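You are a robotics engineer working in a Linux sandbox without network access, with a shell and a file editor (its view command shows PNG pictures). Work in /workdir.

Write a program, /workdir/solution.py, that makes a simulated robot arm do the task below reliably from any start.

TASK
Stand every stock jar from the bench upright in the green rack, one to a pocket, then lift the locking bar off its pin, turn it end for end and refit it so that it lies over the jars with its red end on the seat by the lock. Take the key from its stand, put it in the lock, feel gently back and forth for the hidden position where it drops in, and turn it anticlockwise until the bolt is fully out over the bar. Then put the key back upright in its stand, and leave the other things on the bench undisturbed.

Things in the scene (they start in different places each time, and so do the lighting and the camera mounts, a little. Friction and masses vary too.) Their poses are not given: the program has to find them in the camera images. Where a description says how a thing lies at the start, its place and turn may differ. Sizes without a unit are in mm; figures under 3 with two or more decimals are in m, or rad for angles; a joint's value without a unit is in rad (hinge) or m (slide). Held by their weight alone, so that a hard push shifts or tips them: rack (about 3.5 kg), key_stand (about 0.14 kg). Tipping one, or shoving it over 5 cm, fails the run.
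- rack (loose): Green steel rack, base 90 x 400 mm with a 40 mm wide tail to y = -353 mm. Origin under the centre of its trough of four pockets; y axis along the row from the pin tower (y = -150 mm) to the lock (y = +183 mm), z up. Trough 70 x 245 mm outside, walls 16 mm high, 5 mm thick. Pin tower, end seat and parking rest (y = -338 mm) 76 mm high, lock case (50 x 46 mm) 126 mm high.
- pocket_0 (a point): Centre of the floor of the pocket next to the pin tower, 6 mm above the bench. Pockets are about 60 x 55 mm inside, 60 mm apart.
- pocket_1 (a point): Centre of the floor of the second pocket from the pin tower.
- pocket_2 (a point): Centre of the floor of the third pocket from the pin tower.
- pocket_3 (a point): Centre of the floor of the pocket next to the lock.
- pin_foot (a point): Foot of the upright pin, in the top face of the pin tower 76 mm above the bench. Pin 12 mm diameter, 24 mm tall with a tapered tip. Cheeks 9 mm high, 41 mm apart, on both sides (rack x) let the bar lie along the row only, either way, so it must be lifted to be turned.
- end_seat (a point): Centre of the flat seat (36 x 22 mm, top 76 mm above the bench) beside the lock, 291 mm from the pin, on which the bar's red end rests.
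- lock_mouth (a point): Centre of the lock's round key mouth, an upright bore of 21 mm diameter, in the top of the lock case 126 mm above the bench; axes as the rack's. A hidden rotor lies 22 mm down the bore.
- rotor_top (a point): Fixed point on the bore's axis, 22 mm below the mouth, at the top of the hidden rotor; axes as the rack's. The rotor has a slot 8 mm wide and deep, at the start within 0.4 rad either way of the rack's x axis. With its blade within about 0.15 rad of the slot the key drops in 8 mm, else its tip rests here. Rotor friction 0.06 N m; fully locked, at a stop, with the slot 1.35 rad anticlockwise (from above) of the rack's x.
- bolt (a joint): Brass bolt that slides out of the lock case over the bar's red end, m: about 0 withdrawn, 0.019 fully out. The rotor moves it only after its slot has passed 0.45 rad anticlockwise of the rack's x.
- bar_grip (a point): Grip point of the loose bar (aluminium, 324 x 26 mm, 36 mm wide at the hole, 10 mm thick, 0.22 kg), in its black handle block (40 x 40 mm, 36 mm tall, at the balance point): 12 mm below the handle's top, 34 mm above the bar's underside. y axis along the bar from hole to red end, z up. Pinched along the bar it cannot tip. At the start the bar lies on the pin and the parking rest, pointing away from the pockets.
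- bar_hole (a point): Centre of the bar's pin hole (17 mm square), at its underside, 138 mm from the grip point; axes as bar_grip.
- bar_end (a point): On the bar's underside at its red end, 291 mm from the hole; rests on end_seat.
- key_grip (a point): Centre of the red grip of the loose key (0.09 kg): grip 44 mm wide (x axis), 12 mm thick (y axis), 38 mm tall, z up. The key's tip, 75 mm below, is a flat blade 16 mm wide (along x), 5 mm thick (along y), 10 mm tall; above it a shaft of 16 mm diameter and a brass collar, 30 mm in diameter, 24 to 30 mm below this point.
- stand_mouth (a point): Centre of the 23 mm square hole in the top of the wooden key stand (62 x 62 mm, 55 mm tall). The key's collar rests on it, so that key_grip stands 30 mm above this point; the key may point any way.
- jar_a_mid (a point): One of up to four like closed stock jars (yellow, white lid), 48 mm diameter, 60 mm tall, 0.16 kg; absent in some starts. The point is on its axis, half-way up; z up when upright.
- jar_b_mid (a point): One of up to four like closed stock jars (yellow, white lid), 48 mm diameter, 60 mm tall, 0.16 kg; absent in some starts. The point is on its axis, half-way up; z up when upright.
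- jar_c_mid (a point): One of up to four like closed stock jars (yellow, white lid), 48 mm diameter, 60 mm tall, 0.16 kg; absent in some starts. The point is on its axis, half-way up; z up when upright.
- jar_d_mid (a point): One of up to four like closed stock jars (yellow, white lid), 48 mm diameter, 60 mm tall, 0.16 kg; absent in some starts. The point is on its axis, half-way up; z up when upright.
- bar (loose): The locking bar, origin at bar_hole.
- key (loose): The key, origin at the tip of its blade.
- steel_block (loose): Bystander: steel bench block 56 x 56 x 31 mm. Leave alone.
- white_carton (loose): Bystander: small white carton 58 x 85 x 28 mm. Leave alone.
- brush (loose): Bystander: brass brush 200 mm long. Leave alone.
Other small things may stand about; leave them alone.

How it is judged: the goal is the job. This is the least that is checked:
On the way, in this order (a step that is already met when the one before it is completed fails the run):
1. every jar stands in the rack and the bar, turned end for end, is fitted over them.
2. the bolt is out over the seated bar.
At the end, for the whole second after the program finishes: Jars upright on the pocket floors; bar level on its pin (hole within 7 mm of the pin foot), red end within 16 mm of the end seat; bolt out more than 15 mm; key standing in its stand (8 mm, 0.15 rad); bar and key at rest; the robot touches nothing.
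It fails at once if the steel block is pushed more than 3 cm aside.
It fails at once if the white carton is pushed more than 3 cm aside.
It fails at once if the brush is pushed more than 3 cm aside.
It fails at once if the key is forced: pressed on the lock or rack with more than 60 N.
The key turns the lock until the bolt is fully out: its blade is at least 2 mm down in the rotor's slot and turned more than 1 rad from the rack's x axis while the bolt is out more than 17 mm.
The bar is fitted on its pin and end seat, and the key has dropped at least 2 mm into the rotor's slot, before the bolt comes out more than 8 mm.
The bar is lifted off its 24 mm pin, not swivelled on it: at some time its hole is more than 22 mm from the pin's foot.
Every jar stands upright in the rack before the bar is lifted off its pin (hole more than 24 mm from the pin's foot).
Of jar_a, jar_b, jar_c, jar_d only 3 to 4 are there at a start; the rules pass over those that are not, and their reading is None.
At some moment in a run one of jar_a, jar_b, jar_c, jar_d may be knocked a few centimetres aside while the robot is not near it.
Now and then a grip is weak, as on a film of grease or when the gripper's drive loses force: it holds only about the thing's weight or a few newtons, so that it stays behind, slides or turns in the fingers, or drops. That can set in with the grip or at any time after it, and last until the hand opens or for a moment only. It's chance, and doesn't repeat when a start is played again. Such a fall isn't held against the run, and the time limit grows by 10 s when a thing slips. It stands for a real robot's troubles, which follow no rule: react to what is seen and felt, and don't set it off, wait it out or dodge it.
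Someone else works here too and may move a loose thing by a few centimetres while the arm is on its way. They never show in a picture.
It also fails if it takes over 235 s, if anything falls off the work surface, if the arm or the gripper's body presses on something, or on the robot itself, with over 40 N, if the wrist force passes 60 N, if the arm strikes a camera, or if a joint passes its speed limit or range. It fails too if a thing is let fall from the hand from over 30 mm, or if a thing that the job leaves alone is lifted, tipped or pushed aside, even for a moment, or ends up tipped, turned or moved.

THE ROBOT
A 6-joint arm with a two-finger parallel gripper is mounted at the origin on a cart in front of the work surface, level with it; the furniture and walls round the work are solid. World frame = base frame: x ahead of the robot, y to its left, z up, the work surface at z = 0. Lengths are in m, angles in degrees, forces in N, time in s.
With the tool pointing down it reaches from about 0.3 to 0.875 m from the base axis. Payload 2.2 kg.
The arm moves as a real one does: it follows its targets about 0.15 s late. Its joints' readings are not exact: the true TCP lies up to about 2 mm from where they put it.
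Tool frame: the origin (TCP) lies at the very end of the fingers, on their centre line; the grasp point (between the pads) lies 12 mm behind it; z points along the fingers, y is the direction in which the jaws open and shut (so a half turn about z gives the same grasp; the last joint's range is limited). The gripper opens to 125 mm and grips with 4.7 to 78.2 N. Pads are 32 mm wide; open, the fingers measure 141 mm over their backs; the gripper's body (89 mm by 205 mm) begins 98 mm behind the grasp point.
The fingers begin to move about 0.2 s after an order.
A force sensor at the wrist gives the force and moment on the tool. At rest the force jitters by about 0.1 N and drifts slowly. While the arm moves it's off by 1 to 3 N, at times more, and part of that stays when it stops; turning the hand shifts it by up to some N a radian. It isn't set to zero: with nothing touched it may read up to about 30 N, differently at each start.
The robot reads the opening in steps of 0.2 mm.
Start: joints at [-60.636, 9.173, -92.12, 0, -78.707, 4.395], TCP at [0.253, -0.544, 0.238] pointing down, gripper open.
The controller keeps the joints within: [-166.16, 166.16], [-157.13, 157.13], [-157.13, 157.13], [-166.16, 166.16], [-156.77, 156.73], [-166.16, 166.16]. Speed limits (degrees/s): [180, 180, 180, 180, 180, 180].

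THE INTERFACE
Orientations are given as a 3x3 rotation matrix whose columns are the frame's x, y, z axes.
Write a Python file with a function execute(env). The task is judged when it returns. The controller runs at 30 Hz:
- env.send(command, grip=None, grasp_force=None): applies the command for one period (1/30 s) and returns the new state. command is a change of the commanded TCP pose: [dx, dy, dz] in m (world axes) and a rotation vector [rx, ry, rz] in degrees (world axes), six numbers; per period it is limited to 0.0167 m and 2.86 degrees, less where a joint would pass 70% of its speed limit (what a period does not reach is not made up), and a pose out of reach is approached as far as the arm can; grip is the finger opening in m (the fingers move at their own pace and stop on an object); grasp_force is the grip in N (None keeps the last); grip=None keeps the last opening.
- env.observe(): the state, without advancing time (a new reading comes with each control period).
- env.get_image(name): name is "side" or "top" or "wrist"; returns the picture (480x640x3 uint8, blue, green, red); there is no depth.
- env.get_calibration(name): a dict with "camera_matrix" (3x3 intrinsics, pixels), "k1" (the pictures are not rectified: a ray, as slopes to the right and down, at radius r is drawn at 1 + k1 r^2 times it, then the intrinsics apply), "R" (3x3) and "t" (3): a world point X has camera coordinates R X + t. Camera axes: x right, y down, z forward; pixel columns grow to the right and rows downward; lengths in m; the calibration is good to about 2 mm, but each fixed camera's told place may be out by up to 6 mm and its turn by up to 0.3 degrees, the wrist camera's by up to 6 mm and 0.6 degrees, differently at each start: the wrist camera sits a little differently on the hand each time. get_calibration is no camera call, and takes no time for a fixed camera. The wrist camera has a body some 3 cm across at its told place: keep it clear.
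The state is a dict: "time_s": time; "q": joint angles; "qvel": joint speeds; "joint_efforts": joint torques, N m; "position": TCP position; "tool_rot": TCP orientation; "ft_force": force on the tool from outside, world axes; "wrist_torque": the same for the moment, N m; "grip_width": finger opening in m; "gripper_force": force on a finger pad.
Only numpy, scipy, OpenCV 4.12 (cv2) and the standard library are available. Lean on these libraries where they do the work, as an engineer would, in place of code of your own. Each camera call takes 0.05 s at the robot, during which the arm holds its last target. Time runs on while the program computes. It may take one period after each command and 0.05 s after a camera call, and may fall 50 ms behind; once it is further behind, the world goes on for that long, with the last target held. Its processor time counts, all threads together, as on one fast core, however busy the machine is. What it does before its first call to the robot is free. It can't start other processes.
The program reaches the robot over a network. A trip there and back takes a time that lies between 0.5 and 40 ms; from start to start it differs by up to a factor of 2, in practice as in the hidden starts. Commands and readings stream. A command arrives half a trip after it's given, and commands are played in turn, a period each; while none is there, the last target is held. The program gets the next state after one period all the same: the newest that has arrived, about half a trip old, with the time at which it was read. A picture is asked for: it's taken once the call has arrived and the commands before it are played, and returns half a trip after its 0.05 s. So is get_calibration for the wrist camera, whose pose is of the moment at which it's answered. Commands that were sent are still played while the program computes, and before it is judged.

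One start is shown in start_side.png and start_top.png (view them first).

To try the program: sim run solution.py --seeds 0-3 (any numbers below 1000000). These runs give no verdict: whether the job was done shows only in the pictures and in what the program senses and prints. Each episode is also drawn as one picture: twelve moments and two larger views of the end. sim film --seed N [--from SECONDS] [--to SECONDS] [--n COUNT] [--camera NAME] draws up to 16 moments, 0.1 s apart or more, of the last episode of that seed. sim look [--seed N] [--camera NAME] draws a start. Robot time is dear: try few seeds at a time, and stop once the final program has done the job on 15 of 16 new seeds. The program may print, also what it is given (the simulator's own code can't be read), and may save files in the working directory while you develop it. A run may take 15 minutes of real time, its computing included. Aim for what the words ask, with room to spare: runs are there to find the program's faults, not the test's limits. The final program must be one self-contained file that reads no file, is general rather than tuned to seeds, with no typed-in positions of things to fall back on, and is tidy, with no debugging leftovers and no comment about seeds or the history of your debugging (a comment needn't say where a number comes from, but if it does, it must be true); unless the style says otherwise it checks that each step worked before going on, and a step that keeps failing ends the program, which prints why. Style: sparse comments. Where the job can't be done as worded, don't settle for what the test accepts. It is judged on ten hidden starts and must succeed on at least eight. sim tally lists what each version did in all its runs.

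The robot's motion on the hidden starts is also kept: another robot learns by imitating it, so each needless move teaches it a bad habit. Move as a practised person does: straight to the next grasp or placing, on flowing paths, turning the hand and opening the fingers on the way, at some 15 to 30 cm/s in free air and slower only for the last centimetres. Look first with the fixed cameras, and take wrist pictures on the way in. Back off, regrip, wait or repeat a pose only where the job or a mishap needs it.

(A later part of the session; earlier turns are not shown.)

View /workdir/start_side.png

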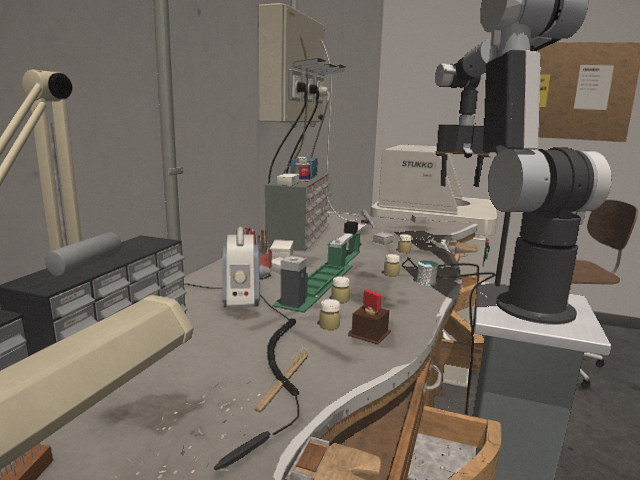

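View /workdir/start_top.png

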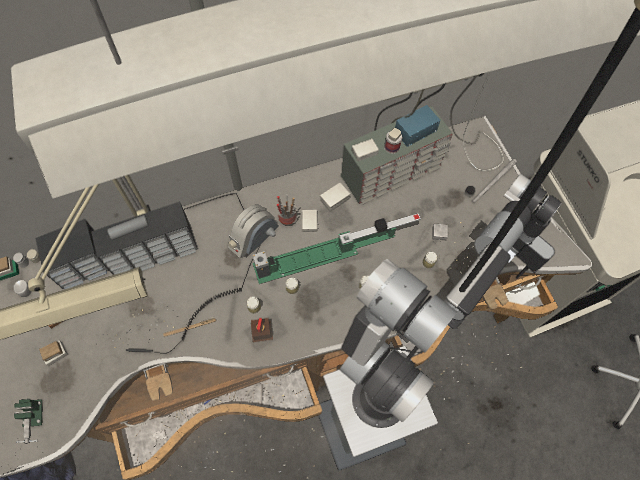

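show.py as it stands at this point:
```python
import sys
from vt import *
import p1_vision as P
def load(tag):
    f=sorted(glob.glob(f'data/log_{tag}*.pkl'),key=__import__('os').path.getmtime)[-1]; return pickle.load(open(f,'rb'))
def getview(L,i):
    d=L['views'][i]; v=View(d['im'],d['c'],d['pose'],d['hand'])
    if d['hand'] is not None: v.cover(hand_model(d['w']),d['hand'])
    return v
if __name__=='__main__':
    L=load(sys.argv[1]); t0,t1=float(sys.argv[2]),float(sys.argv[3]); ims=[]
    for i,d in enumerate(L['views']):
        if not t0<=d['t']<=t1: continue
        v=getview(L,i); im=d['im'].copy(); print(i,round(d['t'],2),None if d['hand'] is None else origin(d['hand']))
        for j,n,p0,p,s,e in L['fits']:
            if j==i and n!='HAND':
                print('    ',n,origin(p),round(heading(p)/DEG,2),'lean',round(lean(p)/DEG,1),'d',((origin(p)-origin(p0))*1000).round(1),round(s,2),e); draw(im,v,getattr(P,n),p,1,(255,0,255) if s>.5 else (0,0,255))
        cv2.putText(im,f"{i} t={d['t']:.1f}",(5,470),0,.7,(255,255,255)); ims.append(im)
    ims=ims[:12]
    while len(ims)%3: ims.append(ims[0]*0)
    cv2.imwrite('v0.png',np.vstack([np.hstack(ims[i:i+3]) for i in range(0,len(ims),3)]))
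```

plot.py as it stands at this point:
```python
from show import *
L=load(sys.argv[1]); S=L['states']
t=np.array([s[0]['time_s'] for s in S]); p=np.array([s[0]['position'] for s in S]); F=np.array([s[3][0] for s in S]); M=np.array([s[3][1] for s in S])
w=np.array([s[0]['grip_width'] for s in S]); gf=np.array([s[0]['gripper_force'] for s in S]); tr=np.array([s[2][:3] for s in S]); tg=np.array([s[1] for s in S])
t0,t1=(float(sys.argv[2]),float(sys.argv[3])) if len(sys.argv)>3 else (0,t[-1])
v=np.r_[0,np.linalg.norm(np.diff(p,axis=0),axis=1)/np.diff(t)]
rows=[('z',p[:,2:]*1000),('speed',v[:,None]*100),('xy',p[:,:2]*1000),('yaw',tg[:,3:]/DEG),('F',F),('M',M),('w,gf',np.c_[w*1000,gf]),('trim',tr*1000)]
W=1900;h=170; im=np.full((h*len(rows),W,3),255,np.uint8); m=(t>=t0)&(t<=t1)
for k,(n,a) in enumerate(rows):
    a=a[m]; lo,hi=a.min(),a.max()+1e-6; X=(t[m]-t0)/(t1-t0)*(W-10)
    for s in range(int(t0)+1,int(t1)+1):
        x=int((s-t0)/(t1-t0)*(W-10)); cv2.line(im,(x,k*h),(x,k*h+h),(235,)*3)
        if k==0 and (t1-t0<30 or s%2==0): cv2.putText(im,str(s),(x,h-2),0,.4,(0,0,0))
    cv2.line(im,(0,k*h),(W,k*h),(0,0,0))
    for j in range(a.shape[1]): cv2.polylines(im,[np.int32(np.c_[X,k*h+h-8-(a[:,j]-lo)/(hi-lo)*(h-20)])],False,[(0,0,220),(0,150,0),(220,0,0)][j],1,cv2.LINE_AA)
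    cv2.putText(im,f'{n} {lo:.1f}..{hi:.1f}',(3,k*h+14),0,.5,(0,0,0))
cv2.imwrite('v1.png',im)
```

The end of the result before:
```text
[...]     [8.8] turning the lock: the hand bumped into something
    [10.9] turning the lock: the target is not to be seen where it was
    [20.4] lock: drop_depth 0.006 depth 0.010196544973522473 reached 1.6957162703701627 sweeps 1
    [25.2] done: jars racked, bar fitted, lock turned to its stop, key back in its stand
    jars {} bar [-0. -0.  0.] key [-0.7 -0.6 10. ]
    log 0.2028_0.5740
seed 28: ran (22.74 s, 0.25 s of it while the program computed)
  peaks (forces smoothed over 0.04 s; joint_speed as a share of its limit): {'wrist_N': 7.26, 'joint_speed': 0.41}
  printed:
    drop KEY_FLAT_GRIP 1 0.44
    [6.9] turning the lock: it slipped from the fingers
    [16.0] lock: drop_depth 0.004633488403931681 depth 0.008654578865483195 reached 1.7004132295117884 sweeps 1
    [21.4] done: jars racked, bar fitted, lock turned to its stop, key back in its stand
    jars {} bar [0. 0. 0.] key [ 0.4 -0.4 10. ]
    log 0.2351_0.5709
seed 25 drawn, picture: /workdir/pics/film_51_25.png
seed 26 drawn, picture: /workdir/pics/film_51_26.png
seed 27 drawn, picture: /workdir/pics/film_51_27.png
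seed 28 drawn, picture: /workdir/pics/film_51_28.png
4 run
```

```bash
cd /workdir && python3 show.py 0.2162 7 10 | cut -c1-130 | grep -v ' 0\.[0-4][0-9]* [0-9]*$'; cp v0.png va.png; python3 show.py 0.2149 7.5 41 | cut -c1-130| grep -v ' 0\.[0-4][0-9]* [0-9]*$'; python3 plot.py 0.2028 6 13
```

View /workdir/va.png

View /workdir/v0.png

View /workdir/v1.png

```text
5 7.1 [0.498  0.3138 0.2204]
     KEY [0.4986 0.3139 0.1596] -8.84 lean 0.3 d [ 0.2 -0.1  0. ] 1.0 16
     KEY [0.4993 0.3139 0.1584] -8.85 lean 1.2 d [ 0.9 -0.1 -1.2] 1.0 16
     RACK [0.5864 0.0576 0.    ] 1.19 lean 0.0 d [7.8 0.4 0. ] 0.95 239
6 7.59 [0.5727 0.2464 0.2118]
     KEY [0.5766 0.2439 0.151 ] -15.31 lean 0.0 d [ 3.6 -2.3  0. ] 0.5 10
     KEY [0.5724 0.2458 0.1352] -15.32 lean 1.3 d [ -0.6  -0.4 -15.8] 1.0 23
     RACK [0.5874 0.0574 0.    ] 1.19 lean 0.0 d [ 1.  -0.3  0. ] 0.58 188
7 8.78 [0.5827 0.2403 0.2325]
     LYING_KEY [0.6626 0.2601 0.0289] 22.39 lean 104.8 d [-3.8 -5.1 13.9] 0.5 64
     LYING_KEY [0.7209 0.1249 0.0065] -157.99 lean 92.6 d [ 3.2  0.7 -8.5] 0.75 103
6 8.53 [0.5147 0.3288 0.2367]
7 9.28 [0.5146 0.3276 0.269 ]
     KEY [0.5116 0.3609 0.01  ] -38.8 lean 0.0 d [ 0.6 -0.7 -0. ] 0.5 25
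8 10.88 [0.5151 0.4877 0.2715]
     KEY [0.511  0.3826 0.01  ] -43.26 lean 0.0 d [2.1 0.5 0. ] 0.5 31
9 13.22 [0.5146 0.1687 0.2702]
10 14.95 [0.415  0.3276 0.2703]
11 17.35 [0.5145 0.648  0.2705]
     LYING_KEY [ 0.4311  0.4058 -0.0119] 64.49 lean 71.5 d [  5.8   2.5 -26.9] 0.62 71
     LYING_KEY [ 0.4445  0.2622 -0.0351] 161.26 lean 101.4 d [ -8.3 -38.7 -50.1] 0.51 45
12 18.63 [0.4987 0.4653 0.1715]
     LYING_KEY [0.437  0.4208 0.0097] 35.54 lean 93.8 d [ 5.8 15.  21.6] 0.83 95
13 19.02 [0.4913 0.3865 0.1105]
     LYING_KEY [0.4385 0.4261 0.0111] -33.43 lean 93.3 d [1.6 5.3 1.4] 0.78 100
14 19.2 [0.4892 0.3701 0.0862]
     LYING_KEY [0.4401 0.4266 0.0144] -81.51 lean 90.4 d [1.6 0.4 3.3] 0.87 120
15 20.95 [0.4935 0.3739 0.0293]
     LYING_KEY [0.4423 0.4293 0.0162] 142.6 lean 88.6 d [2.1 2.7 1.8] 0.93 134
16 21.07 [0.4939 0.3741 0.034 ]
     LYING_KEY [0.4423 0.4283 0.0189] -86.89 lean 90.5 d [ 0.  -1.   2.7] 0.91 130
17 24.02 [0.4942 0.3745 0.0628]
     LYING_KEY [0.4428 0.4235 0.0142] 134.71 lean 86.7 d [ 0.5 -4.7 -4.7] 0.82 140
18 27.04 [0.4954 0.3704 0.062 ]
     LYING_KEY [0.4422 0.4296 0.0129] 149.36 lean 87.9 d [-0.6  6.1 -1.4] 0.9 126
19 27.56 [0.4941 0.3697 0.0604]
     LYING_KEY [0.4422 0.4282 0.0192] -88.57 lean 90.8 d [ 0.  -1.4  6.3] 0.91 126
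20 30.11 [0.4939 0.3748 0.0615]
     LYING_KEY [0.4429 0.4245 0.0171] 134.13 lean 88.5 d [ 0.6 -3.8 -2.1] 0.8 121
21 33.06 [0.495  0.3709 0.0629]
     LYING_KEY [0.4425 0.4295 0.0148] 162.82 lean 89.0 d [-0.4  5.  -2.2] 0.93 130
22 33.84 [0.4936 0.3711 0.0681]
     LYING_KEY [0.4415 0.428  0.0173] -110.85 lean 90.2 d [-0.9 -1.4  2.5] 0.95 106
23 35.66 [0.4936 0.3738 0.0633]
     LYING_KEY [0.4422 0.4249 0.0215] -33.01 lean 90.7 d [ 0.7 -3.1  4.2] 0.85 115
24 37.95 [0.4942 0.3724 0.0637]
     LYING_KEY [0.4433 0.4288 0.0196] -66.56 lean 91.2 d [ 1.1  3.9 -1.9] 0.88 109
25 38.77 [0.4939 0.3711 0.0689]
     LYING_KEY [0.4414 0.4277 0.0169] -73.57 lean 90.3 d [-1.9 -1.1 -2.7] 0.81 106
26 39.45 [0.4943 0.3738 0.0842]
     LYING_KEY [0.4417 0.4287 0.0124] 125.5 lean 88.1 d [ 0.3  1.  -4.5] 0.89 85
27 39.53 [0.4946 0.3742 0.0884]
     LYING_KEY [0.4417 0.4284 0.0124] 119.24 lean 88.2 d [-0.1 -0.3  0. ] 0.91 82
28 39.92 [0.4944 0.3746 0.0833]
     LYING_KEY [0.4412 0.428  0.0129] 131.53 lean 88.8 d [-0.5 -0.4  0.5] 0.94 95
29 40.3 [0.4945 0.3751 0.0636]
     LYING_KEY [0.4404 0.4272 0.015 ] 129.15 lean 89.3 d [-0.8 -0.9  2.1] 0.84 101
30 40.52 [0.4949 0.3754 0.06  ]
     LYING_KEY [0.441  0.4276 0.0164] -156.4 lean 90.0 d [0.6 0.5 1.4] 0.85 117
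```

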